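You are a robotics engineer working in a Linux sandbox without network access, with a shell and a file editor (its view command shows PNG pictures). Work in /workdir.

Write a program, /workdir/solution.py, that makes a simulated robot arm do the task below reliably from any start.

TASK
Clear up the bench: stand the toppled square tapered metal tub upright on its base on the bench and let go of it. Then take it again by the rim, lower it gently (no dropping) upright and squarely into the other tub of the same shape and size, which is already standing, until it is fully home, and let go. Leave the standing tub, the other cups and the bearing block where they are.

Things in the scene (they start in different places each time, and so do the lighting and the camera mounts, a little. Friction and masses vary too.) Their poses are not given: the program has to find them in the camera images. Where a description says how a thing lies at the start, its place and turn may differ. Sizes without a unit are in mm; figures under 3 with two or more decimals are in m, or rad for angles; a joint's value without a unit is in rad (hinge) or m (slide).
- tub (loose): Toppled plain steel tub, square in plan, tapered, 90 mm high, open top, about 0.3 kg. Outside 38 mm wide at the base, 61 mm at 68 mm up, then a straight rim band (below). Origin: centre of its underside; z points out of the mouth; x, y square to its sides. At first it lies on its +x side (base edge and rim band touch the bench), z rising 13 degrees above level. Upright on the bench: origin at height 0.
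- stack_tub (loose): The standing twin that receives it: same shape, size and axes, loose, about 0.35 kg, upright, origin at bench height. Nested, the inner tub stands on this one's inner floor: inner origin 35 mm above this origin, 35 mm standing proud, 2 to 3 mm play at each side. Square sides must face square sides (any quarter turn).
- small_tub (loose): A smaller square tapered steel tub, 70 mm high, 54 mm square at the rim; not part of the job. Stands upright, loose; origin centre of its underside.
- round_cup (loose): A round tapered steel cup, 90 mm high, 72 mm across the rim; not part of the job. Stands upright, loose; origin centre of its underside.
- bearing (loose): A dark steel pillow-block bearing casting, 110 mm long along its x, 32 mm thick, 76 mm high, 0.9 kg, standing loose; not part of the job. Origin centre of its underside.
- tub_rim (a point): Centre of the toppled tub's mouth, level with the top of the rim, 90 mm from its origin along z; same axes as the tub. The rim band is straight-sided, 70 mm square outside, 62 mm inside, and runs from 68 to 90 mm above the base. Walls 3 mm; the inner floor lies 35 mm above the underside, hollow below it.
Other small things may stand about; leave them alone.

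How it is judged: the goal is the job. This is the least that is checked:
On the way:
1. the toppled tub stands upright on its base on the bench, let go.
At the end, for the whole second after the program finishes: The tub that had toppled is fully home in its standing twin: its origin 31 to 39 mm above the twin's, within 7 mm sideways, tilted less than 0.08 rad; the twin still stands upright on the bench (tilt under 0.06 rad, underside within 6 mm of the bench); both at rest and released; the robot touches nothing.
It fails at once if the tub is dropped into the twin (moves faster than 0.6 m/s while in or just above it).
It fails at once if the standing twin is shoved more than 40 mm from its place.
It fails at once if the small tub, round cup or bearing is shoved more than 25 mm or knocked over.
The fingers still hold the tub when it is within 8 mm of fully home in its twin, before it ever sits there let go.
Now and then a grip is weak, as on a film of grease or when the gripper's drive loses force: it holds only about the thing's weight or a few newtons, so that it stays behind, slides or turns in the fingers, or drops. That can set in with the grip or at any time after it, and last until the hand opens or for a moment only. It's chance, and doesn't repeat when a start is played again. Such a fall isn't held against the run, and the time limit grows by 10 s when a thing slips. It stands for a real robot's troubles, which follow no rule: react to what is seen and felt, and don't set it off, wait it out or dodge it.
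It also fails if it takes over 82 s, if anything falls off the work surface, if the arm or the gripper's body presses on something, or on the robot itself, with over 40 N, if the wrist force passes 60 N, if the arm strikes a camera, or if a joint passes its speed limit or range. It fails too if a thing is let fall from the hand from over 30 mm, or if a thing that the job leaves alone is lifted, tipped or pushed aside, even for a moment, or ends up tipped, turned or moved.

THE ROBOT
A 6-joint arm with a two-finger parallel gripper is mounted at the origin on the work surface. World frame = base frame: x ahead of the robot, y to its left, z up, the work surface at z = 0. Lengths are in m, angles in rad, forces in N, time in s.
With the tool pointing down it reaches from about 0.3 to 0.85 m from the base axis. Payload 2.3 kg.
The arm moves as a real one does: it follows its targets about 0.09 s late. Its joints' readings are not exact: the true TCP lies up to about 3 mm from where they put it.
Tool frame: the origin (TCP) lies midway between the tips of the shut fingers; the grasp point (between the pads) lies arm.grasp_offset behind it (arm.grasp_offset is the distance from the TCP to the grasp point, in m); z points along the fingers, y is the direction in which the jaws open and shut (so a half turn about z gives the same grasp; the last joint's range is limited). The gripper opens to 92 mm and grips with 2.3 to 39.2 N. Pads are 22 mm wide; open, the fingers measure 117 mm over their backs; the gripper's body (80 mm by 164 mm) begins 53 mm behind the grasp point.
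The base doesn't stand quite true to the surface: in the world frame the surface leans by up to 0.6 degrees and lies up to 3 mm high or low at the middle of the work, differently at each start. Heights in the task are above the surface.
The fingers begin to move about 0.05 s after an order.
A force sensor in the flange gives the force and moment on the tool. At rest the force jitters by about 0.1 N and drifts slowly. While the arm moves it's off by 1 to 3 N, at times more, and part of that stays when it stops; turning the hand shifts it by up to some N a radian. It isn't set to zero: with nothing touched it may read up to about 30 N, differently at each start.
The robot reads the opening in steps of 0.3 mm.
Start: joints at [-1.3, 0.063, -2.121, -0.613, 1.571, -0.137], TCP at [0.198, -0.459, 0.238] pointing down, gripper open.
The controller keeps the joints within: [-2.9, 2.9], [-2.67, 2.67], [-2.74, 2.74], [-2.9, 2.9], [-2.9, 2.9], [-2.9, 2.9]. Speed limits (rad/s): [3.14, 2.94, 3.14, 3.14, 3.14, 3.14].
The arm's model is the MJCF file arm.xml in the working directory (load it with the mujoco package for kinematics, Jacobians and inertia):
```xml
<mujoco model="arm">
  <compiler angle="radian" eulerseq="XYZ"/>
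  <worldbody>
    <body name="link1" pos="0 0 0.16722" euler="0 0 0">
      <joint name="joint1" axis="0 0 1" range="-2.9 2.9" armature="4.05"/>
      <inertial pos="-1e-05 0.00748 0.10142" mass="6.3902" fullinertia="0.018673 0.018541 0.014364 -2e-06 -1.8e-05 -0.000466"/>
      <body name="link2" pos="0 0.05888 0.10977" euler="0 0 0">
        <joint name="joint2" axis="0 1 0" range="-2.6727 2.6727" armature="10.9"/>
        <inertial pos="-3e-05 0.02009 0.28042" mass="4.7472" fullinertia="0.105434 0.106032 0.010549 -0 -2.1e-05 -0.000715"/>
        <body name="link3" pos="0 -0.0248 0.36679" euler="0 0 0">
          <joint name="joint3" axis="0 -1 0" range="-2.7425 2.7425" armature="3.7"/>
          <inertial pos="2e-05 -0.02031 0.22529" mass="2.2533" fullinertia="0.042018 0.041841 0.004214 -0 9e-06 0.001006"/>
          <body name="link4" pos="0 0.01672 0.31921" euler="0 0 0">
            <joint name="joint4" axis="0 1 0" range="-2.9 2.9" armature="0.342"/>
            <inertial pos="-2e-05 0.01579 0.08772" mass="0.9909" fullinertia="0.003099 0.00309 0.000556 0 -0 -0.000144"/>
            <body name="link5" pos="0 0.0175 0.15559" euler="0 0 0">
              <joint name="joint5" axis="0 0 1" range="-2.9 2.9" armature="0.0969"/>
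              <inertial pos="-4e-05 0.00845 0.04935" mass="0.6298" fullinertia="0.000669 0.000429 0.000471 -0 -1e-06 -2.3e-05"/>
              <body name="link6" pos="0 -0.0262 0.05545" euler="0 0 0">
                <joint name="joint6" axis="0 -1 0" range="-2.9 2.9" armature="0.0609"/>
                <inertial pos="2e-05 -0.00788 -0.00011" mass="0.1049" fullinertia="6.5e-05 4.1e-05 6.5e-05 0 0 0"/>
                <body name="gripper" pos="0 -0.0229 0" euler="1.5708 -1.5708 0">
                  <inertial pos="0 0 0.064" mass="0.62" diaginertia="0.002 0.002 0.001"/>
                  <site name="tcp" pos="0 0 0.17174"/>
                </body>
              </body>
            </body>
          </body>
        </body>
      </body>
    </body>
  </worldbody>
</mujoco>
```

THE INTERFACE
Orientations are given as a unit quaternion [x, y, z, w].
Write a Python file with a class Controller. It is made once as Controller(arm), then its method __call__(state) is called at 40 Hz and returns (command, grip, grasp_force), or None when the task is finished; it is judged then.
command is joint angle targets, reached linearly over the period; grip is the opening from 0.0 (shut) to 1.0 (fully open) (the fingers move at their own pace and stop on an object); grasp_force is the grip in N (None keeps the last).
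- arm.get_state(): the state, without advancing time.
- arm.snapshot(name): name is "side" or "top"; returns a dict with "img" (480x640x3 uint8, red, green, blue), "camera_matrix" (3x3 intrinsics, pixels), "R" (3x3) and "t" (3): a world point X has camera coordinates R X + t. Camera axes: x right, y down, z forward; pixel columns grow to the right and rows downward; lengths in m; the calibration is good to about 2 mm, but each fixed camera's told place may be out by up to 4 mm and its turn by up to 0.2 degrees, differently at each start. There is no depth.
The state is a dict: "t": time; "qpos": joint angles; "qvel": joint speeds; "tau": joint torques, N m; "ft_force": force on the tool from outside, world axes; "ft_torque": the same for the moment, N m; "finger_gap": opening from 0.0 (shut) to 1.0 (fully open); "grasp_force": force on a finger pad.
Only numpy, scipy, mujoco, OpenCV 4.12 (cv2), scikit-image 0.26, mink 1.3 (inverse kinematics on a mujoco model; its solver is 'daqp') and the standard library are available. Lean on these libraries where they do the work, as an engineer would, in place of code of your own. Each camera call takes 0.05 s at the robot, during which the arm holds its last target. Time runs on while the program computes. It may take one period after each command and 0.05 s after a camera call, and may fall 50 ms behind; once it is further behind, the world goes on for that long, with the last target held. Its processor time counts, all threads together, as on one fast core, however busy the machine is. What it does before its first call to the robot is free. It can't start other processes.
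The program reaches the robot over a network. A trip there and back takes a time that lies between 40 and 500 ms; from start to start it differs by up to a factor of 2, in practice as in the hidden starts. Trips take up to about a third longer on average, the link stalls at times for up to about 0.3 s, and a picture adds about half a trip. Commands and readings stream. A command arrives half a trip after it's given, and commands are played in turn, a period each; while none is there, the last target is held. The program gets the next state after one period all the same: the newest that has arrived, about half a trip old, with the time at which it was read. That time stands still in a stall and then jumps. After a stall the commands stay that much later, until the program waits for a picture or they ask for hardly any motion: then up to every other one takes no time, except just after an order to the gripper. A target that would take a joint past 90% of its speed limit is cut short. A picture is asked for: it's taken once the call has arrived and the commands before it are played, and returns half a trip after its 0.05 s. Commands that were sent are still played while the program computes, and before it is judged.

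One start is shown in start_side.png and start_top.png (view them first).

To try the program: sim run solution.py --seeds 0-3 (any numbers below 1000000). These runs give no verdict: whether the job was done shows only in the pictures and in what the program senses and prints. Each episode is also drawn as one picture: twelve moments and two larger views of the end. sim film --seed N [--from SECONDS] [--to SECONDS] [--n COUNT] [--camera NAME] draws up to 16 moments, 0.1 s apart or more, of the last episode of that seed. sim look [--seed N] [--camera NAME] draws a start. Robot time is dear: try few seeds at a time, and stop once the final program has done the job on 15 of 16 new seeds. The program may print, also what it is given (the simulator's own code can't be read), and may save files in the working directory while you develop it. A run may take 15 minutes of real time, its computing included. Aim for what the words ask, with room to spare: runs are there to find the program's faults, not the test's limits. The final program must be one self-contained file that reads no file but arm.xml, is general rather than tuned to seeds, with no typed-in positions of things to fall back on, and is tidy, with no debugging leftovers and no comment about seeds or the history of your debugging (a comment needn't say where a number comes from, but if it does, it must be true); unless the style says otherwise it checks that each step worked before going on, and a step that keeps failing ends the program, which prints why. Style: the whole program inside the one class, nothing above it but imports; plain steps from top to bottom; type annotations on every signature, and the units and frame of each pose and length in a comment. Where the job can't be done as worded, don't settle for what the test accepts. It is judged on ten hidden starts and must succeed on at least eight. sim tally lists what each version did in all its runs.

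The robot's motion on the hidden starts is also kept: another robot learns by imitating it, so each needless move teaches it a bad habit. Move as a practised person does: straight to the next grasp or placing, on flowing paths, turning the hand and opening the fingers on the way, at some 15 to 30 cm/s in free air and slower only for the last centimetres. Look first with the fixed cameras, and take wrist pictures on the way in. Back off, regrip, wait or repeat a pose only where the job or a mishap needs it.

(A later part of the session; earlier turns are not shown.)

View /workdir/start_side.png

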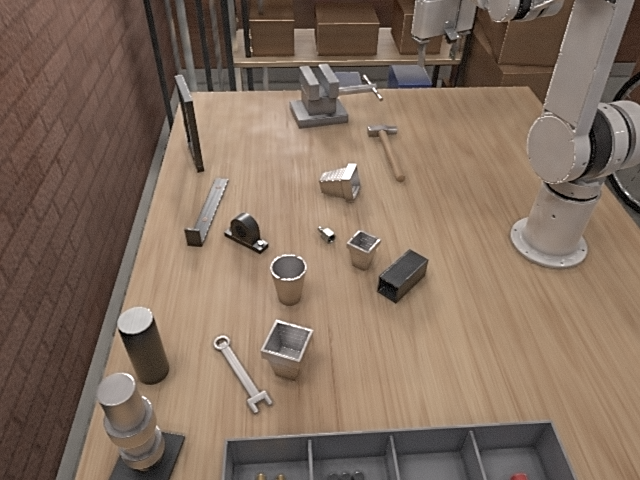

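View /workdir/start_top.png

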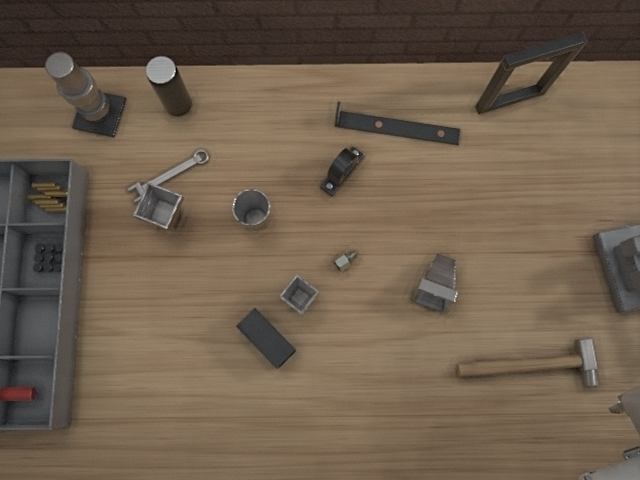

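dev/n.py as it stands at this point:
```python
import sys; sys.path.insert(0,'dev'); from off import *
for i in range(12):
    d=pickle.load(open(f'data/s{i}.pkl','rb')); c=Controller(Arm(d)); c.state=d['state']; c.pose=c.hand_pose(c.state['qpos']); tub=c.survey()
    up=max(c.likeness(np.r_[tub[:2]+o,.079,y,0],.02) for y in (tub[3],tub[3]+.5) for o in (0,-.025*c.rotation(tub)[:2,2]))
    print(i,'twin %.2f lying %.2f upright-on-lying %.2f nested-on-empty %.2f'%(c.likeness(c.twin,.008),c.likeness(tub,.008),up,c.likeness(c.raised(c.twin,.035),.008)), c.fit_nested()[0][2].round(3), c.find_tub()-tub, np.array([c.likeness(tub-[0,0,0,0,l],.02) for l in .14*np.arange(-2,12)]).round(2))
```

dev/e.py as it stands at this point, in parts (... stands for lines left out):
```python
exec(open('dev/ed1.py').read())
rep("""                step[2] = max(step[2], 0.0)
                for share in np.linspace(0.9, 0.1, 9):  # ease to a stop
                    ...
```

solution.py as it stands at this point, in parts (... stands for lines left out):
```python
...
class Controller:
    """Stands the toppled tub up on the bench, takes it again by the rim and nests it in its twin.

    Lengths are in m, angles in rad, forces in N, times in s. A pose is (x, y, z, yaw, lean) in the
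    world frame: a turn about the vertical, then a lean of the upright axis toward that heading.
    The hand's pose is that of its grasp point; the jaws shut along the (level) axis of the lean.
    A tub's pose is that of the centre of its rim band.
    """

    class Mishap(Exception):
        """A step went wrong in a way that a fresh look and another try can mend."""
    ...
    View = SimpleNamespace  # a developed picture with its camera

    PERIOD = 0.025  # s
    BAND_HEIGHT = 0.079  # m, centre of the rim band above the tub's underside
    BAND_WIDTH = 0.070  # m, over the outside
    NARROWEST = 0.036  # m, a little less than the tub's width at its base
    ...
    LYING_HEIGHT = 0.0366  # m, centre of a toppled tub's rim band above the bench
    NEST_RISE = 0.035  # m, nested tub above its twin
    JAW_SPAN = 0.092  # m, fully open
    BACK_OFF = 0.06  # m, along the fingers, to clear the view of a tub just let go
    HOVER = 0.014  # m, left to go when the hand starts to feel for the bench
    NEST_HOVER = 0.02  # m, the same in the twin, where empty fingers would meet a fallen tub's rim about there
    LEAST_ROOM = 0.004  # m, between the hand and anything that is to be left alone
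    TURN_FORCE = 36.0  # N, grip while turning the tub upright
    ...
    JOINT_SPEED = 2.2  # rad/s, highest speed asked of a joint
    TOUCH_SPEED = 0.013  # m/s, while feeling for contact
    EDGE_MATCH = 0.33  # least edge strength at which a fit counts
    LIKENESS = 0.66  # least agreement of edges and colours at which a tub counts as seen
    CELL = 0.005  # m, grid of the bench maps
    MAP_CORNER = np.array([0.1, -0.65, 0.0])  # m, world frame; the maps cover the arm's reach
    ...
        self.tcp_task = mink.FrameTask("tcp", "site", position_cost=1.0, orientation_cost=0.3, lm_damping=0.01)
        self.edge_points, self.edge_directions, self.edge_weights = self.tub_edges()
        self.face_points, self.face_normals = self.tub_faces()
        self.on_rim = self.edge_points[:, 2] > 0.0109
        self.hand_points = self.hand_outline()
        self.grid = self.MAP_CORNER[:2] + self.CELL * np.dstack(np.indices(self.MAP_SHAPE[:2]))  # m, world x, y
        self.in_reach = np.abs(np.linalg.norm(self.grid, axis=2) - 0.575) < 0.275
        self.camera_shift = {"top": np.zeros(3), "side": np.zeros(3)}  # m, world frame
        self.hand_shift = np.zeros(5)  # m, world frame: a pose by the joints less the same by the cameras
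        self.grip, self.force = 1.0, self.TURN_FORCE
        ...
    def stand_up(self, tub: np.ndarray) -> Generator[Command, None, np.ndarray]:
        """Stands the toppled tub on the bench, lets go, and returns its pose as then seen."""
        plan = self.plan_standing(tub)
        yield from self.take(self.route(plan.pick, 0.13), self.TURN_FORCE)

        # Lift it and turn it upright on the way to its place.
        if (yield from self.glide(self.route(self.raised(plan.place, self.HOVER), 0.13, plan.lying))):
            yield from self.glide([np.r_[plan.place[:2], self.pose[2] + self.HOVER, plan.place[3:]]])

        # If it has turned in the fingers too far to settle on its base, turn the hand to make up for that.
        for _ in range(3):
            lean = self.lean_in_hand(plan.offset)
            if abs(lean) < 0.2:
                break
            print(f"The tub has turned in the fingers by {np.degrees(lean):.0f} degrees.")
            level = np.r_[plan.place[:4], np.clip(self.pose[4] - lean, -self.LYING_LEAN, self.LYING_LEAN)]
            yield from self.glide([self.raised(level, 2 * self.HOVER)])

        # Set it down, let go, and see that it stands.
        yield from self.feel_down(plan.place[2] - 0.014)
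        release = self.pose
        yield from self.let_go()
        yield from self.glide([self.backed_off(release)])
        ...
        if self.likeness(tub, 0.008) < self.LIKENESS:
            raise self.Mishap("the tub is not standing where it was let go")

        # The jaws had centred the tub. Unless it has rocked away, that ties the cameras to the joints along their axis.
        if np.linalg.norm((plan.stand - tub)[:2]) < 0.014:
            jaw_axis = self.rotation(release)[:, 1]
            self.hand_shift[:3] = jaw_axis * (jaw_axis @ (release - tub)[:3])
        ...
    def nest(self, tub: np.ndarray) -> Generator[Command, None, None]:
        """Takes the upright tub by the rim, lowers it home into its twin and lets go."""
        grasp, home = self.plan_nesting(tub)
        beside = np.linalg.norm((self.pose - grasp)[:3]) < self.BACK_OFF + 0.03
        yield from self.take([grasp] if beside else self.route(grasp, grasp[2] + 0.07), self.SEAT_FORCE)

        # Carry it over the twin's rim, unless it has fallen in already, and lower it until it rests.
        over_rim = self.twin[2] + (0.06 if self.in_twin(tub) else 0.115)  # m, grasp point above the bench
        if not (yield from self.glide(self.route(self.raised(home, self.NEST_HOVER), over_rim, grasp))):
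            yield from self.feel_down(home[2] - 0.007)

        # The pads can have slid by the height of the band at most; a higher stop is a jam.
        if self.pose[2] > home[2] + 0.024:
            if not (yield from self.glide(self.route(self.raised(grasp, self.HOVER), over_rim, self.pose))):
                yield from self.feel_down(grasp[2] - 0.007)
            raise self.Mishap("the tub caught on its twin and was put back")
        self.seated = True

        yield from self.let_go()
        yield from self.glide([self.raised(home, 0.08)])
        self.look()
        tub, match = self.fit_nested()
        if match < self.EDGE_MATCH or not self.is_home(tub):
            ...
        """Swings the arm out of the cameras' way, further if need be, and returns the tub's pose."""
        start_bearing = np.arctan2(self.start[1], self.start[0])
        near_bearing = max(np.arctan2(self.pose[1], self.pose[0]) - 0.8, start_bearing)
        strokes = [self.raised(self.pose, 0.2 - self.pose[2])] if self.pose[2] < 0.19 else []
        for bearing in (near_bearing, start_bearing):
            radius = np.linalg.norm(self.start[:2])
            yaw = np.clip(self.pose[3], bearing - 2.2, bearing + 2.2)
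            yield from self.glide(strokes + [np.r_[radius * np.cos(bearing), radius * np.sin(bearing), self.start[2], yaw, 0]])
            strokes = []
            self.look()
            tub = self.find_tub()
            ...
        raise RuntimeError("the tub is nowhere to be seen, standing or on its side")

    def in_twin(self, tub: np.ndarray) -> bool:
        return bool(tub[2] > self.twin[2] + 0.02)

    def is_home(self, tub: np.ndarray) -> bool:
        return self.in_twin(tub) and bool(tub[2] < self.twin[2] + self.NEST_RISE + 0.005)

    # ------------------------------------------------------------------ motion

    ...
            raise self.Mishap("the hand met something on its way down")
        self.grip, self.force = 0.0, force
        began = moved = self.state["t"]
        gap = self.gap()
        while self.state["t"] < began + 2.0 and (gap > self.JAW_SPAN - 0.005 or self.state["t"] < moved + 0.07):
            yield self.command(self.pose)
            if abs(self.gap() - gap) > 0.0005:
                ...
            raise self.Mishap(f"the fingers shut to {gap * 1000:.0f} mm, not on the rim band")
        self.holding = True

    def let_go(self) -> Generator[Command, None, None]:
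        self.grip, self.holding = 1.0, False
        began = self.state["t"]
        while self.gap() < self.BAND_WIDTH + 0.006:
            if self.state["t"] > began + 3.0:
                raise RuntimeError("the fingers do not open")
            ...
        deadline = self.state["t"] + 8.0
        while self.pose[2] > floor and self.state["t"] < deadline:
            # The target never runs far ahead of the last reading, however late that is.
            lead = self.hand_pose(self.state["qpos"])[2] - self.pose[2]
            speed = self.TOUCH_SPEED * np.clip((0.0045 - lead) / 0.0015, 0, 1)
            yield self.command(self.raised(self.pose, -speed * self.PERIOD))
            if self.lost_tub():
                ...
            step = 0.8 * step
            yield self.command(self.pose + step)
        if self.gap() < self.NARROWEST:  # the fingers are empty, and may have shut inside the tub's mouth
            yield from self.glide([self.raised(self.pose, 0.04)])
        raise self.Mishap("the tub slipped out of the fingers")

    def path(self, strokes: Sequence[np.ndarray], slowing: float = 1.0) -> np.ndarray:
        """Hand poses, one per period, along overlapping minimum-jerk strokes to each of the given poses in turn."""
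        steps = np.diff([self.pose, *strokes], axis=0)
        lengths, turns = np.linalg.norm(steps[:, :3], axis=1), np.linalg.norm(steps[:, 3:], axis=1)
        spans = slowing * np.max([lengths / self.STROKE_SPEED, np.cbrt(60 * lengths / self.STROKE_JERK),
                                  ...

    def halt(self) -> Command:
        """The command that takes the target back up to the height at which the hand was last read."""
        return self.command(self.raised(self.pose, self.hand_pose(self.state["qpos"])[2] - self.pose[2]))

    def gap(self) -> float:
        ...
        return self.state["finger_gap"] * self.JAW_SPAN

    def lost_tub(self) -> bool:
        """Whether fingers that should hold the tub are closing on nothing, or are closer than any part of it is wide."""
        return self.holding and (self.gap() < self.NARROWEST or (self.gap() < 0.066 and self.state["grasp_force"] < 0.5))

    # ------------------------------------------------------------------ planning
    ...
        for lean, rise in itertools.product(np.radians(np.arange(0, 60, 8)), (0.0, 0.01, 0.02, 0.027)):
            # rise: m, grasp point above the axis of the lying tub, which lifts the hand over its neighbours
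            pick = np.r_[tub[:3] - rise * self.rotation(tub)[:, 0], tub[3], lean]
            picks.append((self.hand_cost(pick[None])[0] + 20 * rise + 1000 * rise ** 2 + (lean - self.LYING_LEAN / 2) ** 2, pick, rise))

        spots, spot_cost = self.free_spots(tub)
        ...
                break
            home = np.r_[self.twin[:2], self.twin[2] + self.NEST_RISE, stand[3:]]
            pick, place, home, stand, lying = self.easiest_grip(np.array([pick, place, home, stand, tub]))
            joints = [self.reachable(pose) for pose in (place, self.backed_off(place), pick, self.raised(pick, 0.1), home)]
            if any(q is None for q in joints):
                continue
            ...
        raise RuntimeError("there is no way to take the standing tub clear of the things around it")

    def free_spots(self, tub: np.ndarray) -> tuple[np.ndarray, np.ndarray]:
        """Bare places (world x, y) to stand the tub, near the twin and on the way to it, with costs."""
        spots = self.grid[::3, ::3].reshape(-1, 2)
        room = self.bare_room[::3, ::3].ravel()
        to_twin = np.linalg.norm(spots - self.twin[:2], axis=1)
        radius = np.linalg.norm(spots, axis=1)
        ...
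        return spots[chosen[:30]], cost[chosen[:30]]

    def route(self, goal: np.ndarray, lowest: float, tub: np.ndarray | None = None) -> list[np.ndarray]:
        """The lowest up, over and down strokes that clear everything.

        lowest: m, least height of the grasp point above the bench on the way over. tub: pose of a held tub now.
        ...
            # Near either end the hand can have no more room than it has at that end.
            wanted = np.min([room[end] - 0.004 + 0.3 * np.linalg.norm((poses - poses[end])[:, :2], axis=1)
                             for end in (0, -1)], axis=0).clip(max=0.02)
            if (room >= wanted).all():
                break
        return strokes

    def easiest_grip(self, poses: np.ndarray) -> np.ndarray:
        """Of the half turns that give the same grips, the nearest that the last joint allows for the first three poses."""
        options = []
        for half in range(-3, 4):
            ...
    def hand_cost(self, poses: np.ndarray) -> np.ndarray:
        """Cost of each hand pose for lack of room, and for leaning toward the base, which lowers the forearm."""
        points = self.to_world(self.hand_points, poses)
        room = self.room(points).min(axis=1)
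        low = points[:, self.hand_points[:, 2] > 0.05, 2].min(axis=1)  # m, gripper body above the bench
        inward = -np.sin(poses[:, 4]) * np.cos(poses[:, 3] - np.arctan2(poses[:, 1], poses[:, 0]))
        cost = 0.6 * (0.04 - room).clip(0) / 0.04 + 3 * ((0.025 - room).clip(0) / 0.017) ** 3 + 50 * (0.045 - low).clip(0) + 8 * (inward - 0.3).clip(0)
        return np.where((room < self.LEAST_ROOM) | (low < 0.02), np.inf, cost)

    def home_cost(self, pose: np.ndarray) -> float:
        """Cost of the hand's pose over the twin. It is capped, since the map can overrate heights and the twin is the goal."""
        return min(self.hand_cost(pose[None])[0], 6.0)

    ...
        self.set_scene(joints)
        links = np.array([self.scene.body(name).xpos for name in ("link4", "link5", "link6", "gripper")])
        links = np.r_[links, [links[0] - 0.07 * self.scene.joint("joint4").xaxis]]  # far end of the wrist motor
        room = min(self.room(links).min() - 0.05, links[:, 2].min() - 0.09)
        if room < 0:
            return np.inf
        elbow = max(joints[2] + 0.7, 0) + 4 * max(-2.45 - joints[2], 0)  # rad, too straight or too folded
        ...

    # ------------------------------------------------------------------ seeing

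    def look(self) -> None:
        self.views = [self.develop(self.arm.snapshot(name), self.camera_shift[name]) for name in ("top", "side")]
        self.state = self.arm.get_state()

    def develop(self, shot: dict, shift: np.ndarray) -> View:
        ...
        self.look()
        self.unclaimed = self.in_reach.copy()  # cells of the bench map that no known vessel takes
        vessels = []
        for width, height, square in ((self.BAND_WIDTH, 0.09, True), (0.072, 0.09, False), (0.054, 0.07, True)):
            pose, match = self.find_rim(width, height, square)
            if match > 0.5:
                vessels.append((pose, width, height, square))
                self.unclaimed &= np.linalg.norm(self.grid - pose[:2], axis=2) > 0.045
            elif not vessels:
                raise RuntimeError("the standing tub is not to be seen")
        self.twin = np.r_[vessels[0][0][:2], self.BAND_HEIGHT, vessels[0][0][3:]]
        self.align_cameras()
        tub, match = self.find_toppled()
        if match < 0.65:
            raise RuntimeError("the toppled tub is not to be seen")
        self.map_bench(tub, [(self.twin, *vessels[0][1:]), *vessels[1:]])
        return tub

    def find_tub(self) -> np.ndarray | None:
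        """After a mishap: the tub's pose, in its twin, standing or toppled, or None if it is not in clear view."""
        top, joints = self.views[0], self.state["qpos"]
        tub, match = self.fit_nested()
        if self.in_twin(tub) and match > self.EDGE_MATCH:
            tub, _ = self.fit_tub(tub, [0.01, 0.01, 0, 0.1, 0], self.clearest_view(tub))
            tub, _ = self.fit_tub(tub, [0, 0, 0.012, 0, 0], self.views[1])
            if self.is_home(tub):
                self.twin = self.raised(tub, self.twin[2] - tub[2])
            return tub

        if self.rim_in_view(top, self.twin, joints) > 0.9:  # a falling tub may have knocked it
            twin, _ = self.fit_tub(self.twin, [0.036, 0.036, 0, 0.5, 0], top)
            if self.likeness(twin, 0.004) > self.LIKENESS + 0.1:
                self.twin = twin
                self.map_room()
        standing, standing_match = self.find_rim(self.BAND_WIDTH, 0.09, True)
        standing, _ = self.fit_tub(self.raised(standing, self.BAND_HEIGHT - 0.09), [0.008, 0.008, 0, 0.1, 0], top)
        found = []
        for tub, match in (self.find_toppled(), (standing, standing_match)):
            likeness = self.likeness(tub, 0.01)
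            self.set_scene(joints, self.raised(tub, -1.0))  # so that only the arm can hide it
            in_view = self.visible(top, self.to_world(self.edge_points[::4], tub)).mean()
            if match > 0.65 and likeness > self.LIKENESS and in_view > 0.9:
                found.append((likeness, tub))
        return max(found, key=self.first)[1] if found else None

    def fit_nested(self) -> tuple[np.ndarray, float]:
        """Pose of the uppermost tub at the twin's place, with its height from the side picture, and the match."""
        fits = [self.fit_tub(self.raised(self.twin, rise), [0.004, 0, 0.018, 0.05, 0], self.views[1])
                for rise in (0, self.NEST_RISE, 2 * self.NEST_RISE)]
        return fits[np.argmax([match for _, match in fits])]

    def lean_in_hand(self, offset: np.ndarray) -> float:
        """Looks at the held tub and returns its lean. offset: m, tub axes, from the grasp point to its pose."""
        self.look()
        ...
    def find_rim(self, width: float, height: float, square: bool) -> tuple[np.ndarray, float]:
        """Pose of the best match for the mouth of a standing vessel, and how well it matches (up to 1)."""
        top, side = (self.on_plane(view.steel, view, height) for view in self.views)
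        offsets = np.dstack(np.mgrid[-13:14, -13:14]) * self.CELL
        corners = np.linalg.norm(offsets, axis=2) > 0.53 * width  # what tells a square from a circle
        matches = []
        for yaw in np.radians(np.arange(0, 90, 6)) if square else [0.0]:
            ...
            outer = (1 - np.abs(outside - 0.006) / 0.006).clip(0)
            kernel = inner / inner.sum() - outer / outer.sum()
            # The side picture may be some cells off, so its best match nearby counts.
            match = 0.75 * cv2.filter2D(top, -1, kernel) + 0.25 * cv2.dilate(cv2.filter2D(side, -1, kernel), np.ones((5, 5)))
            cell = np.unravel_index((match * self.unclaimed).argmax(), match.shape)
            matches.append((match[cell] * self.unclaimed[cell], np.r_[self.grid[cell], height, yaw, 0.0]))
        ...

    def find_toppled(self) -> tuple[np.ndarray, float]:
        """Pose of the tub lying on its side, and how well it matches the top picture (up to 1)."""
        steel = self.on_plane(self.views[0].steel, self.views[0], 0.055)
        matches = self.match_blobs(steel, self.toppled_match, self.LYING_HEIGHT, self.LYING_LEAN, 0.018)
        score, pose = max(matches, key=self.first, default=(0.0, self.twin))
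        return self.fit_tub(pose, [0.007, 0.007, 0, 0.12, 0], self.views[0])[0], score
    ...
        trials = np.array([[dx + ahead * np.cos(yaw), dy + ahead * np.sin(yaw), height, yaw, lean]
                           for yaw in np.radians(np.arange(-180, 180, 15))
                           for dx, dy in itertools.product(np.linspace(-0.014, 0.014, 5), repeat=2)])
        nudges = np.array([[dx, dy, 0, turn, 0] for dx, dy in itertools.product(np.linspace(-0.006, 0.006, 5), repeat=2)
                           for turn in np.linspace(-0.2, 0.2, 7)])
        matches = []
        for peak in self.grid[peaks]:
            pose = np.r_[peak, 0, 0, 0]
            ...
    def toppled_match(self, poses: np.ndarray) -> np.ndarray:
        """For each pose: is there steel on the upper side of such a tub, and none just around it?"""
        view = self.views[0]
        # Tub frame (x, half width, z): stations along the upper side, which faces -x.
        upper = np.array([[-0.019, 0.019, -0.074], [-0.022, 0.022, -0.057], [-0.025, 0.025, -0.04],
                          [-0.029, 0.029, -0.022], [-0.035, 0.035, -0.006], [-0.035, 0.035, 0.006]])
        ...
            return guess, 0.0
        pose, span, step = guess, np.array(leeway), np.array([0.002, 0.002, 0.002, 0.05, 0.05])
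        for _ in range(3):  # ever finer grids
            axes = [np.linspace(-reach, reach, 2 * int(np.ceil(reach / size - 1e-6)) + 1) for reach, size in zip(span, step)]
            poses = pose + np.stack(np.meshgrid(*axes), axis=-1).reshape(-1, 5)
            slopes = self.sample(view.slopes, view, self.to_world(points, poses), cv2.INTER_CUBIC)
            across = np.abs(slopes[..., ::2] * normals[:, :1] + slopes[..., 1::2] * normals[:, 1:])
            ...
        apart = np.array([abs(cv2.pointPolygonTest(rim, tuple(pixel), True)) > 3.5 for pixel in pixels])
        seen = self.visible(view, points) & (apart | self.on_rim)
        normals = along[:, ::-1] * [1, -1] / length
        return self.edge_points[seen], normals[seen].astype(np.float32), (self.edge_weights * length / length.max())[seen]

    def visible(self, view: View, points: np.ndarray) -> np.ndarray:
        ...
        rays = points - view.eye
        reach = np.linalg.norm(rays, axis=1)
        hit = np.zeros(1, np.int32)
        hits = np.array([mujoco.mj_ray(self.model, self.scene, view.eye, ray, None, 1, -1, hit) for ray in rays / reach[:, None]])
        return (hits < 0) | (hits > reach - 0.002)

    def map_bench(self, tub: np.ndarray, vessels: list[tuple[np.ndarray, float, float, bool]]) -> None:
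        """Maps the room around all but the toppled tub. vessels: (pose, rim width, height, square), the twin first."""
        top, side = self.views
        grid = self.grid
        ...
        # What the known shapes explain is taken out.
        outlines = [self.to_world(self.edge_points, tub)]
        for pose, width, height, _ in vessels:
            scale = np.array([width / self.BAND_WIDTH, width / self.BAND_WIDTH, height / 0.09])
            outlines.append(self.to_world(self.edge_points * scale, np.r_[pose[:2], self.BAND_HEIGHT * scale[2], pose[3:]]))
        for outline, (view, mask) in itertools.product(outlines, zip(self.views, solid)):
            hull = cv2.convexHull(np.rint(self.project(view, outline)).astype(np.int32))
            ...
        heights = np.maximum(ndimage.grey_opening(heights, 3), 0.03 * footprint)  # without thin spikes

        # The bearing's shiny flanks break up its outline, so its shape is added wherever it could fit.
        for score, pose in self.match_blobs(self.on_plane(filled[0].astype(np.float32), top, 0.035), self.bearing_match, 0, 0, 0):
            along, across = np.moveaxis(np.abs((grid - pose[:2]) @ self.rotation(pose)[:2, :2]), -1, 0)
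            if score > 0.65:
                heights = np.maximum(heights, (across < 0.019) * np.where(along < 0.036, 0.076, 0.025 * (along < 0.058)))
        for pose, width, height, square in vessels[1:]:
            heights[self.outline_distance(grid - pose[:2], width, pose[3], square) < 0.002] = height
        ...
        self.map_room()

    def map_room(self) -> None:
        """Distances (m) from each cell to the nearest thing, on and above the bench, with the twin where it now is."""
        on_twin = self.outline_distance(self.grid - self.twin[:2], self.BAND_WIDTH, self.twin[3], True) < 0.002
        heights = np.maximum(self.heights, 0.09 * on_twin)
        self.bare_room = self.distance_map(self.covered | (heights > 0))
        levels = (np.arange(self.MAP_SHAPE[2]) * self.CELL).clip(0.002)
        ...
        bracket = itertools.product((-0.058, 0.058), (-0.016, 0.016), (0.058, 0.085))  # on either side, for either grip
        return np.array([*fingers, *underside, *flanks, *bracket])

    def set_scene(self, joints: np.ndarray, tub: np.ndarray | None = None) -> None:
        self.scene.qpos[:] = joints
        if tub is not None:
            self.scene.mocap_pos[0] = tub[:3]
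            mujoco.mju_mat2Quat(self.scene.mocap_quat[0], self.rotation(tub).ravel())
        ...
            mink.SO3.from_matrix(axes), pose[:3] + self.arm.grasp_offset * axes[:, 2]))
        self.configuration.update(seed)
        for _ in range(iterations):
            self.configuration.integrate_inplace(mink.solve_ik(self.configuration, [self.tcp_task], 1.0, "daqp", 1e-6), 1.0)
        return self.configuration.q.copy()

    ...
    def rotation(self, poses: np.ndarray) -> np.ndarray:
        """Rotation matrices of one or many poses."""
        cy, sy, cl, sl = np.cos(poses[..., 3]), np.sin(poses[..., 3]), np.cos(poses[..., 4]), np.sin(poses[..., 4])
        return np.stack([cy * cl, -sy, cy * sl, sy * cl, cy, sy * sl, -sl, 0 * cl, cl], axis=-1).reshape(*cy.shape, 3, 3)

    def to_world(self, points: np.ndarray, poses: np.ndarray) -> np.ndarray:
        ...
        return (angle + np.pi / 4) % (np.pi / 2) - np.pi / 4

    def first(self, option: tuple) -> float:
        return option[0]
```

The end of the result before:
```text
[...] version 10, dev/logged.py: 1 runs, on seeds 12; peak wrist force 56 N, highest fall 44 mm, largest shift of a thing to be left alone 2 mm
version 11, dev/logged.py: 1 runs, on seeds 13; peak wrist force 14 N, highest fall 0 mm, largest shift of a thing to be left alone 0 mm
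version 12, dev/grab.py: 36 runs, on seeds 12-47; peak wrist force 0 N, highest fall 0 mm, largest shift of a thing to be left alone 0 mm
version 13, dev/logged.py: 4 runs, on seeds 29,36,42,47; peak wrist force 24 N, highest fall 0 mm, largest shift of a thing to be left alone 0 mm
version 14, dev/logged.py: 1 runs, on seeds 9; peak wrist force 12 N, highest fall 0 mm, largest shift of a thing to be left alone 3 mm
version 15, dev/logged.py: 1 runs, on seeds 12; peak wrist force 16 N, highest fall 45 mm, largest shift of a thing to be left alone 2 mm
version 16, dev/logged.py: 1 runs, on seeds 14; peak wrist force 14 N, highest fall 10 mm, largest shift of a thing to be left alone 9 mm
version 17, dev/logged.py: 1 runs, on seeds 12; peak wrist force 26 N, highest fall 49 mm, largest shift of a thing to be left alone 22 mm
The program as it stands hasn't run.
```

```bash
cd /workdir && cat dev/off.py | head -30; cat > dev/t12.py <<'P'
import sys; sys.path.insert(0,'dev'); from off import *
for seed in sys.argv[1:]:
    L=pickle.load(open(f'data/run{seed}.pkl','rb'))
    shots=L['shots']
    class A:
        grasp_offset=Arm(pickle.load(open('data/s0.pkl','rb'))).grasp_offset
        i=0
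        def snapshot(s,n):
            r=shots[s.i]; assert r[0]==n; s.i+=1; s.st=r[2]; return r[1]
        def get_state(s): return s.st
    a=A(); c=Controller(a); c.state=shots[0][2]; c.pose=c.hand_pose(c.state['qpos']); c.survey(); tw=c.twin.copy()
    print(seed,'twin',tw)
    for i in range(2,len(shots),2):
        a.i=i; c.look(); c.twin=tw.copy()
        if c.hand_pose(c.state['qpos'])[2]<0.2: continue
        for rise in (0,.035):
            p,m=c.fit_tub(c.raised(tw,rise),[.036,.036,0,.5,0],c.views[0]); print('  ',i,rise,(p-tw).round(3),round(m,2),round(c.likeness(p,.004),2))
        t=time.process_time(); r=c.find_tub(); print('  ->',r, c.twin-tw, round(time.process_time()-t,2))
P
sed -i '1s/$/; import time/' dev/t12.py; OMP_NUM_THREADS=1 python dev/t12.py 12 10 11 13 14
```

```text
import sys,pickle,time,cv2,numpy as np
sys.path.insert(0,'/workdir')
from solution import Controller
np.set_printoptions(precision=3,suppress=True,linewidth=200)
class Arm:
    grasp_offset=0.0115
    def __init__(s,d): s.d=d
    def snapshot(s,n): return s.d[n]
    def get_state(s): return s.d['state']
def crop(c,d,pose,vi,sz=40,z=4):
    v=c.views[vi]; img=d[('top','side')[vi]]['img'][...,::-1]
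    ctr=np.rint(c.project(v,c.to_world(np.array([[0,0,-.025]]),pose))[0]).astype(int)
    im=cv2.resize(cv2.getRectSubPix(img.copy(),(2*sz+1,2*sz+1),(float(ctr[0]),float(ctr[1]))),None,fx=z,fy=z,interpolation=cv2.INTER_CUBIC)
    for pts in c.edges_in_view(pose,v)[:1]:
        for p in c.project(v,c.to_world(pts,pose)):
            q=(p-ctr+sz+.5)*z-.5; cv2.circle(im,(int(round(q[0])),int(round(q[1]))),1,(0,255,0),-1)
    return im
if __name__=='__main__':
  rows=[];maps=[]
  for i in range(int(sys.argv[1]),int(sys.argv[2])):
    d=pickle.load(open(f'data/s{i}.pkl','rb')); c=Controller(Arm(d)); c.state=d['state']
    c.joints=c.state['qpos']; c.pose=c.hand_pose(c.joints)
    t0=time.process_time(); t1=time.process_time()
    try:
        tub=c.survey(); t2=time.process_time(); p=c.plan_standing(tub); t3=time.process_time()
    except RuntimeError as e: print(i,e); continue
    a,b=[c.fit_tub(tub,[.008,.008,0,.12,0],v) for v in c.views]
    print(i,'T %.2f %.2f %.2f'%(t1-t0,t2-t1,t3-t2),'shift',(c.camera_shift['top']-c.camera_shift['side'])[:2]*1e3,'sc %.2f %.2f'%(c.find_rim(.07,.09,True)[1],c.find_toppled()[1]),'tub top-side',(a[0]-b[0])[[0,1,3]]*[1e3,1e3,57],'%.2f %.2f'%(a[1],b[1]))
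    print('    cost %.2f'%p.cost,'pick',p.pick,'place',p.place,'room',c.room(c.to_world(c.hand_points,np.array([p.pick,p.place]))).min(1),'h',c.route(p.pick,.13)[0][2].round(2),'d %.2f'%np.linalg.norm(p.stand[:2]-c.twin[:2]))
    rows.append(np.hstack([crop(c,d,x,v,30,4) for x in (tub,c.twin) for v in (0,1)]))
12 twin [0.474 0.125 0.079 1.321 0.   ]
   6 0 [ 0.029 -0.003  0.    -0.044  0.   ] 0.46 0.73
   6 0.035 [ 0.023 -0.008  0.035 -0.039  0.   ] 0.47 0.8
  -> None [0. 0. 0. 0. 0.] 0.39
   8 0 [ 0.029 -0.003  0.    -0.044  0.   ] 0.43 0.72
   8 0.035 [ 0.023 -0.008  0.035 -0.033  0.   ] 0.44 0.78
  -> None [0. 0. 0. 0. 0.] 0.39
10 twin [0.639 0.088 0.079 1.299 0.   ]
   2 0 [0. 0. 0. 0. 0.] 0.52 0.89
   2 0.035 [-0.01  -0.003  0.035  0.     0.   ] 0.48 0.63
  -> [ 0.661 -0.283  0.037 -0.495  1.34 ] [0. 0. 0. 0. 0.] 0.46
Traceback (most recent call last):
  File "/workdir/dev/t12.py", line 3, in <module>
    L=pickle.load(open(f'data/run{seed}.pkl','rb'))
                  ~~~~^^^^^^^^^^^^^^^^^^^^^^^^^^^^
FileNotFoundError: [Errno 2] No such file or directory: 'data/run11.pkl'
```

```bash
cd /workdir && cat > dev/e.py <<'P'
exec(open('dev/ed1.py').read())
repf('find_tub', '''
    def find_tub(self) -> np.ndarray | None:
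        """After a mishap: the tub's pose, in its twin, standing or toppled, or None if it is not in clear view."""
        top, joints = self.views[0], self.state["qpos"]

        # A falling tub may have knocked the twin aside, and may have landed in it.
        if self.rim_in_view(top, self.twin, joints) > 0.9:
            fits = [self.fit_tub(self.raised(self.twin, rise), [0.036, 0.036, 0, 0.5, 0], top)[0]
                    for rise in (0, self.NEST_RISE)]
            likeness, pose = max(((self.likeness(fit, 0.004), fit) for fit in fits), key=self.first)
            if likeness > self.LIKENESS + 0.08:
                self.twin = self.raised(pose, self.twin[2] - pose[2])
                self.map_room()
        tub, match = self.fit_nested()
        if self.in_twin(tub) and match > self.EDGE_MATCH:
            tub, _ = self.fit_tub(tub, [0.01, 0.01, 0, 0.1, 0], self.clearest_view(tub))
            tub, _ = self.fit_tub(tub, [0, 0, 0.012, 0, 0], self.views[1])
            if self.is_home(tub):
                self.twin = self.raised(tub, self.twin[2] - tub[2])
            return tub

        # Otherwise it is on the bench.
        rim, rim_match = self.find_rim(self.BAND_WIDTH, self.TUB_HEIGHT, True)
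        standing = self.raised(rim, self.BAND_HEIGHT - self.TUB_HEIGHT)
        standing, _ = self.fit_tub(standing, [0.008, 0.008, 0, 0.1, 0], top)
        found = []
        for tub, match in (self.find_toppled(), (standing, rim_match)):
            likeness = self.likeness(tub, 0.01)
            self.set_scene(joints, self.raised(tub, -1.0))  # so that only the arm can hide it
            in_view = self.visible(top, self.to_world(self.edge_points[::4], tub)).mean()
            if match > self.SHAPE_MATCH and likeness > self.LIKENESS and in_view > 0.9:
                found.append((likeness, tub))
        return max(found, key=self.first)[1] if found else None
''')
rep('''    Lengths are in m, angles in rad, forces in N, times in s. A pose is (x, y, z, yaw, lean) in the
    world frame: a turn about the vertical, then a lean of the upright axis toward that heading.
    The hand's pose is that of its grasp point; the jaws shut along the (level) axis of the lean.
    A tub's pose is that of the centre of its rim band.
''','''    Lengths are in m, angles in rad, forces in N, times in s. A pose is (x, y, z, yaw, lean) in the
    world frame: a turn about the vertical, then a lean of the upright axis toward that heading.
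    A leeway or a step of a pose has the same five parts, in the same units and frame.
    The hand's pose is that of its grasp point; the jaws shut along the (level) axis of the lean.
    A tub's pose is that of the centre of its rim band.
''')
rep('''    BAND_HEIGHT = 0.079''','''    TUB_HEIGHT = 0.09  # m, from the underside to the top of the rim
    BAND_HEIGHT = 0.079''')
rep('''    BACK_OFF = 0.06 ''','''    CARRY_HEIGHT = 0.13  # m, least height of the grasp point above the bench on the way to and from the toppled tub
    BACK_OFF = 0.06 ''')
rep('''    NEST_HOVER = 0.02  # m, the same in the twin, where empty fingers would meet a fallen tub's rim about there''',
'''    NEST_HOVER = 0.02  # m, the same in the twin; empty fingers would meet the rim of a fallen tub just below that''')
rep('''    LIKENESS = 0.66''','''    SHAPE_MATCH = 0.65  # least agreement of a shape with the steel in the pictures
    LIKENESS = 0.66''')
rep("self.route(plan.pick, 0.13)","self.route(plan.pick, self.CARRY_HEIGHT)")
rep("self.HOVER), 0.13, plan.lying)","self.HOVER), self.CARRY_HEIGHT, plan.lying)")
rep("if match < 0.65:","if match < self.SHAPE_MATCH:")
rep("if score > 0.65:","if score > self.SHAPE_MATCH:")
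rep("self.on_rim = self.edge_points[:, 2] > 0.0109","self.on_rim = np.isclose(self.edge_points[:, 2], self.TUB_HEIGHT - self.BAND_HEIGHT)")
rep("axis=2) - 0.575) < 0.275\n","axis=2) - 0.575) < 0.275  # 0.3 to 0.85 m from the base\n")
rep("if abs(lean) < 0.2:\n","if abs(lean) < 0.2:  # rad\n")
rep("self.feel_down(plan.place[2] - 0.014)\n","self.feel_down(plan.place[2] - 0.014)  # m, world z: the bench cannot be lower\n")
rep('''        # The jaws had centred the tub. Unless it has rocked away, that ties the cameras to the joints along their axis.
        if np.linalg.norm((plan.stand - tub)[:2]) < 0.014:''','''        # The jaws had centred the tub. Unless it has rocked away, that ties the cameras to the joints on their axis.
        if np.linalg.norm((plan.stand - tub)[:2]) < 0.014:  # m, world x, y''')
rep('''< self.BACK_OFF + 0.03
        yield from self.take([grasp] if beside else self.route(grasp, grasp[2] + 0.07), self.SEAT_FORCE)''','''< self.BACK_OFF + 0.03  # m
        over_tub = grasp[2] + 0.07  # m, grasp point above the bench
        yield from self.take([grasp] if beside else self.route(grasp, over_tub), self.SEAT_FORCE)''')
rep('''        if not (yield from self.glide(self.route(self.raised(home, self.NEST_HOVER), over_rim, grasp))):
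            yield from self.feel_down(home[2] - 0.007)
''','''        margin = 0.007  # m, by which the hand may go lower than planned while feeling for contact
        if not (yield from self.glide(self.route(self.raised(home, self.NEST_HOVER), over_rim, grasp))):
            yield from self.feel_down(home[2] - margin)
''')
rep("feel_down(grasp[2] - 0.007)","feel_down(grasp[2] - margin)")
rep("if self.pose[2] > home[2] + 0.024:","if self.pose[2] > home[2] + 0.024:  # m, world z")
rep('''        self.seated = True

        yield from self.let_go()
        yield from self.glide([self.raised(home, 0.08)])''','''        self.seated = True

        # Let go, rise clear, and see that it is home.
        yield from self.let_go()
        yield from self.glide([self.raised(home, 0.08)])  # m''')
rep('''        strokes = [self.raised(self.pose, 0.2 - self.pose[2])] if self.pose[2] < 0.19 else []
        for bearing in (near_bearing, start_bearing):
            radius = np.linalg.norm(self.start[:2])
            yaw = np.clip(self.pose[3], bearing - 2.2, bearing + 2.2)
            yield from self.glide(strokes + [np.r_[radius * np.cos(bearing), radius * np.sin(bearing), self.start[2], yaw, 0]])
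''','''        radius = np.linalg.norm(self.start[:2])  # m, from the base axis
        strokes = [self.raised(self.pose, 0.2 - self.pose[2])] if self.pose[2] < 0.19 else []  # m, world z
        for bearing in (near_bearing, start_bearing):
            yaw = np.clip(self.pose[3], bearing - 2.2, bearing + 2.2)  # rad, within the last joint's range
            aside = np.r_[radius * np.cos(bearing), radius * np.sin(bearing), self.start[2], yaw, 0]
            yield from self.glide([*strokes, aside])
''')
rep('''-> bool:
        return bool(tub[2] > self.twin[2] + 0.02)''','''-> bool:
        """Whether a tub is too high (m, world z) to be on the bench."""
        return bool(tub[2] > self.twin[2] + 0.02)''')
rep('''-> bool:
        return self.in_twin(tub) and''','''-> bool:
        """Whether a tub is in its twin and no higher (m, world z) than when it stands on the inner floor."""
        return self.in_twin(tub) and''')
rep('''    def let_go(self) -> Generator[Command, None, None]:
''','''    def let_go(self) -> Generator[Command, None, None]:
        """Opens the fingers and waits until they are off the rim band."""
''')
rep("while self.gap() < self.BAND_WIDTH + 0.006:","while self.gap() < self.BAND_WIDTH + 0.006:  # m")
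rep("        gap = self.gap()\n","        gap = self.gap()  # m; the fingers have stopped once it stays the same\n")
rep("self.hand_pose(self.state[\"qpos\"])[2] - self.pose[2]\n            speed","self.hand_pose(self.state[\"qpos\"])[2] - self.pose[2]  # m, world z\n            speed")
rep("self.glide([self.raised(self.pose, 0.04)])","self.glide([self.raised(self.pose, 0.04)])  # m")
rep('''        """Whether fingers that should hold the tub are closing on nothing, or are closer than any part of it is wide."""
        return self.holding and (self.gap() < self.NARROWEST or (self.gap() < 0.066 and self.state["grasp_force"] < 0.5))''',
'''        """Whether fingers that should hold the tub close on nothing, or are closer than any part of it is wide."""
        closing_freely = self.gap() < 0.066 and self.state["grasp_force"] < 0.5  # m, N
        return self.holding and (closing_freely or self.gap() < self.NARROWEST)''')
rep('''            picks.append((self.hand_cost(pick[None])[0] + 20 * rise + 1000 * rise ** 2 + (lean - self.LYING_LEAN / 2) ** 2, pick, rise))''',
'''            cost = self.hand_cost(pick[None])[0] + 20 * rise + 1000 * rise ** 2 + (lean - self.LYING_LEAN / 2) ** 2
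            picks.append((cost, pick, rise))''')
rep('''            joints = [self.reachable(pose) for pose in (place, self.backed_off(place), pick, self.raised(pick, 0.1), home)]''',
'''            stops = place, self.backed_off(place), pick, self.raised(pick, 0.1), home
            joints = [self.reachable(pose) for pose in stops]''')
rep('''"""Bare places (world x, y) to stand''','''"""Bare places (m, world x, y) to stand''')
rep("room = self.bare_room[::3, ::3].ravel()","room = self.bare_room[::3, ::3].ravel()  # m, to the nearest thing")
rep('''        """Of the half turns that give the same grips, the nearest that the last joint allows for the first three poses."""''',
'''        """Poses turned by the half turn nearest to the hand's at which the last joint allows the first three."""''')
rep('''        cost = 0.6 * (0.04 - room).clip(0) / 0.04 + 3 * ((0.025 - room).clip(0) / 0.017) ** 3 + 50 * (0.045 - low).clip(0) + 8 * (inward - 0.3).clip(0)''',
'''        cost = (0.6 * (0.04 - room).clip(0) / 0.04 + 3 * ((0.025 - room).clip(0) / 0.017) ** 3
                + 50 * (0.045 - low).clip(0) + 8 * (inward - 0.3).clip(0))''')
rep("        room = self.room(points).min(axis=1)\n        low","        room = self.room(points).min(axis=1)  # m\n        low")
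rep('''"""Cost of the hand's pose over the twin. It is capped, since the map can overrate heights and the twin is the goal."""''',
'''"""Cost of the hand's pose over the twin: capped, as the map can overrate heights and the twin is the goal."""''')
rep("links[:, 2].min() - 0.09)\n","links[:, 2].min() - 0.09)  # m, to things and to the bench\n")
rep('''    def look(self) -> None:
''','''    def look(self) -> None:
        """Takes a picture with each camera."""
''')
rep('''        for width, height, square in ((self.BAND_WIDTH, 0.09, True), (0.072, 0.09, False), (0.054, 0.07, True)):
''','''        # The twin, the round cup and the small tub: rim width (m), height (m), whether square.
        for width, height, square in ((self.BAND_WIDTH, self.TUB_HEIGHT, True), (0.072, 0.09, False),
                                      (0.054, 0.07, True)):
''')
rep("axis=2) > 0.045\n","axis=2) > 0.045  # m\n")
rep('''            match = 0.75 * cv2.filter2D(top, -1, kernel) + 0.25 * cv2.dilate(cv2.filter2D(side, -1, kernel), np.ones((5, 5)))''',
'''            side_match = cv2.dilate(cv2.filter2D(side, -1, kernel), np.ones((5, 5)))
            match = 0.75 * cv2.filter2D(top, -1, kernel) + 0.25 * side_match''')
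rep("np.mgrid[-13:14, -13:14]) * self.CELL\n","np.mgrid[-13:14, -13:14]) * self.CELL  # m, world x, y from the vessel's centre\n")
rep("self.views[0], 0.055)\n","self.views[0], 0.055)  # m, its upper side above the bench\n")
rep('''        nudges = np.array([[dx, dy, 0, turn, 0] for dx, dy in itertools.product(np.linspace(-0.006, 0.006, 5), repeat=2)
''','''        nudges = np.array([[dx, dy, 0, turn, 0]
                           for dx, dy in itertools.product(np.linspace(-0.006, 0.006, 5), repeat=2)
''')
rep("# Tub frame (x, half width, z): stations","# Tub frame (m; x, half width, z): stations")
rep('''            axes = [np.linspace(-reach, reach, 2 * int(np.ceil(reach / size - 1e-6)) + 1) for reach, size in zip(span, step)]
''','''            counts = 2 * np.ceil(span / step - 1e-6).astype(int) + 1
            axes = [np.linspace(-reach, reach, count) for reach, count in zip(span, counts)]
''')
rep('''        return self.edge_points[seen], normals[seen].astype(np.float32), (self.edge_weights * length / length.max())[seen]''',
'''        weights = self.edge_weights * length / length.max()
        return self.edge_points[seen], normals[seen].astype(np.float32), weights[seen]''')
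rep('''        hits = np.array([mujoco.mj_ray(self.model, self.scene, view.eye, ray, None, 1, -1, hit) for ray in rays / reach[:, None]])''',
'''        hits = np.array([mujoco.mj_ray(self.model, self.scene, view.eye, ray, None, 1, -1, hit)
                         for ray in rays / reach[:, None]])  # m, from the camera''')
rep('''"""Maps the room around all but the toppled tub. vessels: (pose, rim width, height, square), the twin first."""''',
'''"""Maps the room around all but the toppled tub. vessels: (pose, rim width, height, square), twin first."""''')
rep('''height / 0.09])
            outlines.append(self.to_world(self.edge_points * scale, np.r_[pose[:2], self.BAND_HEIGHT * scale[2], pose[3:]]))''',
'''height / self.TUB_HEIGHT])
            band = np.r_[pose[:2], self.BAND_HEIGHT * scale[2], pose[3:]]
            outlines.append(self.to_world(self.edge_points * scale, band))''')
rep('''        for score, pose in self.match_blobs(self.on_plane(filled[0].astype(np.float32), top, 0.035), self.bearing_match, 0, 0, 0):
''','''        blobs = self.on_plane(filled[0].astype(np.float32), top, 0.035)  # m, half-way up the bearing
        for score, pose in self.match_blobs(blobs, self.bearing_match, 0, 0, 0):
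''')
rep('''                heights = np.maximum(heights, (across < 0.019) * np.where(along < 0.036, 0.076, 0.025 * (along < 0.058)))''',
'''                profile = np.where(along < 0.036, 0.076, 0.025 * (along < 0.058))  # m, the housing and the foot
                heights = np.maximum(heights, (across < 0.019) * profile)''')
rep("0.09 * on_twin","self.TUB_HEIGHT * on_twin")
rep('''"""Distances (m) from each cell to the nearest thing, on and above the bench, with the twin where it now is."""''','''"""Distances (m) from each cell, on and above the bench, to the nearest thing, the twin included."""''')
rep('''            self.configuration.integrate_inplace(mink.solve_ik(self.configuration, [self.tcp_task], 1.0, "daqp", 1e-6), 1.0)''',
'''            step = mink.solve_ik(self.configuration, [self.tcp_task], 1.0, "daqp", 1e-6)
            self.configuration.integrate_inplace(step, 1.0)''')
rep('''        return np.stack([cy * cl, -sy, cy * sl, sy * cl, cy, sy * sl, -sl, 0 * cl, cl], axis=-1).reshape(*cy.shape, 3, 3)''',
'''        entries = [cy * cl, -sy, cy * sl, sy * cl, cy, sy * sl, -sl, 0 * cl, cl]
        return np.stack(entries, axis=-1).reshape(*cy.shape, 3, 3)''')
rep('''| None = None) -> None:
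        self.scene.qpos''','''| None = None) -> None:
        """Puts the model's arm at these joint angles and its tub at this pose."""
        self.scene.qpos''')
rep('''-> np.ndarray:
        return pose + [0, 0, rise''','''-> np.ndarray:
        """A pose moved up by rise (m, world z)."""
        return pose + [0, 0, rise''')
rep('''-> np.ndarray:
        return pose + np.r_[self.BACK_OFF''','''-> np.ndarray:
        """A hand pose drawn back along the fingers."""
        return pose + np.r_[self.BACK_OFF''')
rep('''-> float:
        return option[0]''','''-> float:
        """Sorting key: an option's cost or score."""
        return option[0]''')
# route: refuse a way that is not clear
rep('''            if (room >= wanted).all():
                break
        return strokes
''','''            if (room >= wanted).all():
                break
        return strokes
''')
rep('''"""The lowest up, over and down strokes that clear everything.''','''"""The lowest up, over and down strokes that keep clear of everything, or else the highest.''')
open('solution.py','w').write(s)
P
python dev/e.py && awk 'length>120{print FILENAME": "FNR": "length}' solution.py; OMP_NUM_THREADS=1 python dev/t12.py 12 10 13 14; OMP_NUM_THREADS=1 python dev/n.py | cut -c1-170; cat dev/full.py
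```

```text
12 twin [0.474 0.125 0.079 1.321 0.   ]
   6 0 [ 0.029 -0.003  0.    -0.044  0.   ] 0.46 0.73
   6 0.035 [ 0.023 -0.008  0.035 -0.039  0.   ] 0.47 0.8
  -> [0.497 0.117 0.114 1.282 0.   ] [ 0.023 -0.008  0.    -0.039  0.   ] 0.58
   8 0 [ 0.029 -0.003  0.    -0.044  0.   ] 0.43 0.72
   8 0.035 [ 0.023 -0.008  0.035 -0.033  0.   ] 0.44 0.78
  -> [0.497 0.117 0.114 1.282 0.   ] [ 0.023 -0.008  0.    -0.039  0.   ] 0.59
10 twin [0.639 0.088 0.079 1.299 0.   ]
   2 0 [0. 0. 0. 0. 0.] 0.52 0.89
   2 0.035 [-0.01  -0.003  0.035  0.     0.   ] 0.48 0.63
  -> [ 0.661 -0.283  0.037 -0.495  1.34 ] [0. 0. 0. 0. 0.] 0.71
13 twin [0.495 0.121 0.079 0.369 0.   ]
   6 0 [0. 0. 0. 0. 0.] 0.46 0.84
   6 0.035 [-0.005 -0.004  0.035  0.     0.   ] 0.42 0.58
  -> [ 0.445 -0.094  0.079  0.374  0.   ] [0. 0. 0. 0. 0.] 0.99
14 twin [0.664 0.045 0.079 1.206 0.   ]
   6 0 [-0.002 -0.009  0.    -0.072  0.   ] 0.31 0.67
   6 0.035 [-0.012 -0.01   0.035 -0.078  0.   ] 0.31 0.52
  -> None [0. 0. 0. 0. 0.] 0.69
   8 0 [-0.002 -0.009  0.    -0.067  0.   ] 0.31 0.68
   8 0.035 [-0.011 -0.006  0.035 -0.061  0.   ] 0.31 0.55
  -> None [0. 0. 0. 0. 0.] 0.68
0 twin 0.90 lying 0.78 upright-on-lying 0.54 nested-on-empty 0.66 0.079 [0. 0. 0. 0. 0.] [0.74 0.77 0.78 0.74 0.7  0.7  0.64 0.61 0.59 0.6  0.58 0.58 0.6  0.62]
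1 twin 0.88 lying 0.78 upright-on-lying 0.49 nested-on-empty 0.64 0.079 [0. 0. 0. 0. 0.] [0.71 0.75 0.78 0.73 0.62 0.63 0.53 0.48 0.49 0.49 0.51 0.54 0.58 0.59]
2 twin 0.93 lying 0.76 upright-on-lying 0.53 nested-on-empty 0.68 0.079 [0. 0. 0. 0. 0.] [0.64 0.68 0.76 0.72 0.69 0.63 0.63 0.63 0.65 0.65 0.61 0.6  0.6  0.58]
3 twin 0.86 lying 0.75 upright-on-lying 0.59 nested-on-empty 0.65 0.079 [0. 0. 0. 0. 0.] [0.66 0.71 0.75 0.7  0.64 0.65 0.6  0.6  0.61 0.6  0.62 0.62 0.6  0.58]
4 twin 0.87 lying 0.74 upright-on-lying 0.55 nested-on-empty 0.60 0.079 [0. 0. 0. 0. 0.] [0.66 0.69 0.74 0.68 0.64 0.58 0.55 0.54 0.55 0.55 0.56 0.58 0.6  0.61]
5 twin 0.86 lying 0.76 upright-on-lying 0.50 nested-on-empty 0.67 0.079 [0. 0. 0. 0. 0.] [0.67 0.71 0.76 0.74 0.68 0.68 0.67 0.67 0.69 0.64 0.63 0.62 0.61 0.61]
6 twin 0.86 lying 0.73 upright-on-lying 0.52 nested-on-empty 0.61 0.079 [0. 0. 0. 0. 0.] [0.64 0.68 0.73 0.68 0.6  0.6  0.56 0.57 0.59 0.63 0.62 0.6  0.59 0.59]
7 twin 0.89 lying 0.81 upright-on-lying 0.54 nested-on-empty 0.67 0.079 [0. 0. 0. 0. 0.] [0.65 0.73 0.81 0.66 0.58 0.58 0.54 0.53 0.54 0.55 0.55 0.55 0.58 0.6 ]
8 twin 0.87 lying 0.75 upright-on-lying 0.57 nested-on-empty 0.60 0.079 [0. 0. 0. 0. 0.] [0.71 0.73 0.75 0.71 0.73 0.67 0.64 0.63 0.54 0.58 0.6  0.57 0.61 0.62]
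9 twin 0.88 lying 0.75 upright-on-lying 0.45 nested-on-empty 0.63 0.079 [0. 0. 0. 0. 0.] [0.71 0.74 0.75 0.71 0.65 0.66 0.58 0.56 0.52 0.51 0.49 0.5  0.52 0.56]
10 twin 0.89 lying 0.78 upright-on-lying 0.54 nested-on-empty 0.66 0.079 [0. 0. 0. 0. 0.] [0.72 0.76 0.78 0.77 0.67 0.68 0.57 0.58 0.55 0.59 0.58 0.58 0.61 0.63]
11 twin 0.87 lying 0.72 upright-on-lying 0.56 nested-on-empty 0.65 0.079 [0. 0. 0. 0. 0.] [0.57 0.65 0.72 0.65 0.56 0.61 0.54 0.59 0.62 0.61 0.61 0.61 0.6  0.57]
import sys; sys.path.insert(0,'dev'); from off import *
ims=[]
for i in range(48):
    d=pickle.load(open(f'data/s{i}.pkl','rb')); c=Controller(Arm(d)); c.state=d['state']; c.joints=c.state['qpos']; c.pose=c.hand_pose(c.joints); tub=c.survey(); p=c.plan_standing(tub)
    ims.append(np.hstack([crop(c,d,x,0,32,2) for x in (tub,c.twin)]))
    st=dict(hand=1,arm=1,z=1,lim=9,err=0,T=0,sp=0)
    def go(strokes):
        q=c.joints
        for cmd in c.glide(strokes):
            st['sp']=max(st['sp'],np.abs(cmd[0]-q).max()/.025); q=cmd[0]
            c.set_scene(q); L=np.array([c.scene.body(n).xpos for n in('link4','link5','link6')]); L=np.r_[L,[L[0]-.07*c.scene.joint('joint4').xaxis]]
            st['arm']=min(st['arm'],c.room(L).min()); st['z']=min(st['z'],L[:,2].min()); st['hand']=min(st['hand'],c.room(c.to_world(c.hand_points,c.pose)).min())
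            st['lim']=min(st['lim'],(c.model.jnt_range[:,1]-np.abs(q)).min()); st['err']=max(st['err'],np.abs(c.hand_pose(q)-c.pose)[:3].max()); st['T']+=.025
    y0=c.pose[3]
    go(c.route(p.pick,.13)); r=c.route(c.raised(p.place,.014),.13,p.lying); go(r); go([p.place]); go([c.backed_off(p.place)])
    g,h=c.plan_nesting(p.stand); go([g]); r2=c.route(c.raised(h,.02),.194,g); go(r2)
    print(i,'cost %.1f rise %.3f turn %.1f %.1f %.1f h %.2f %.2f detour %.2f'%(p.cost,p.pick[2]-.0366,p.pick[3]-y0,p.place[3]-p.pick[3],g[3]-p.place[3],r[0][2],r2[0][2],np.linalg.norm((p.pick-p.place)[:2])+np.linalg.norm((h-p.place)[:2])-np.linalg.norm((h-p.pick)[:2])),' '.join('%s %.3f'%kv for kv in st.items()))
cv2.imwrite('pics/z.png',np.vstack([np.hstack(ims[i:i+6]) for i in range(0,48,6)]))
```

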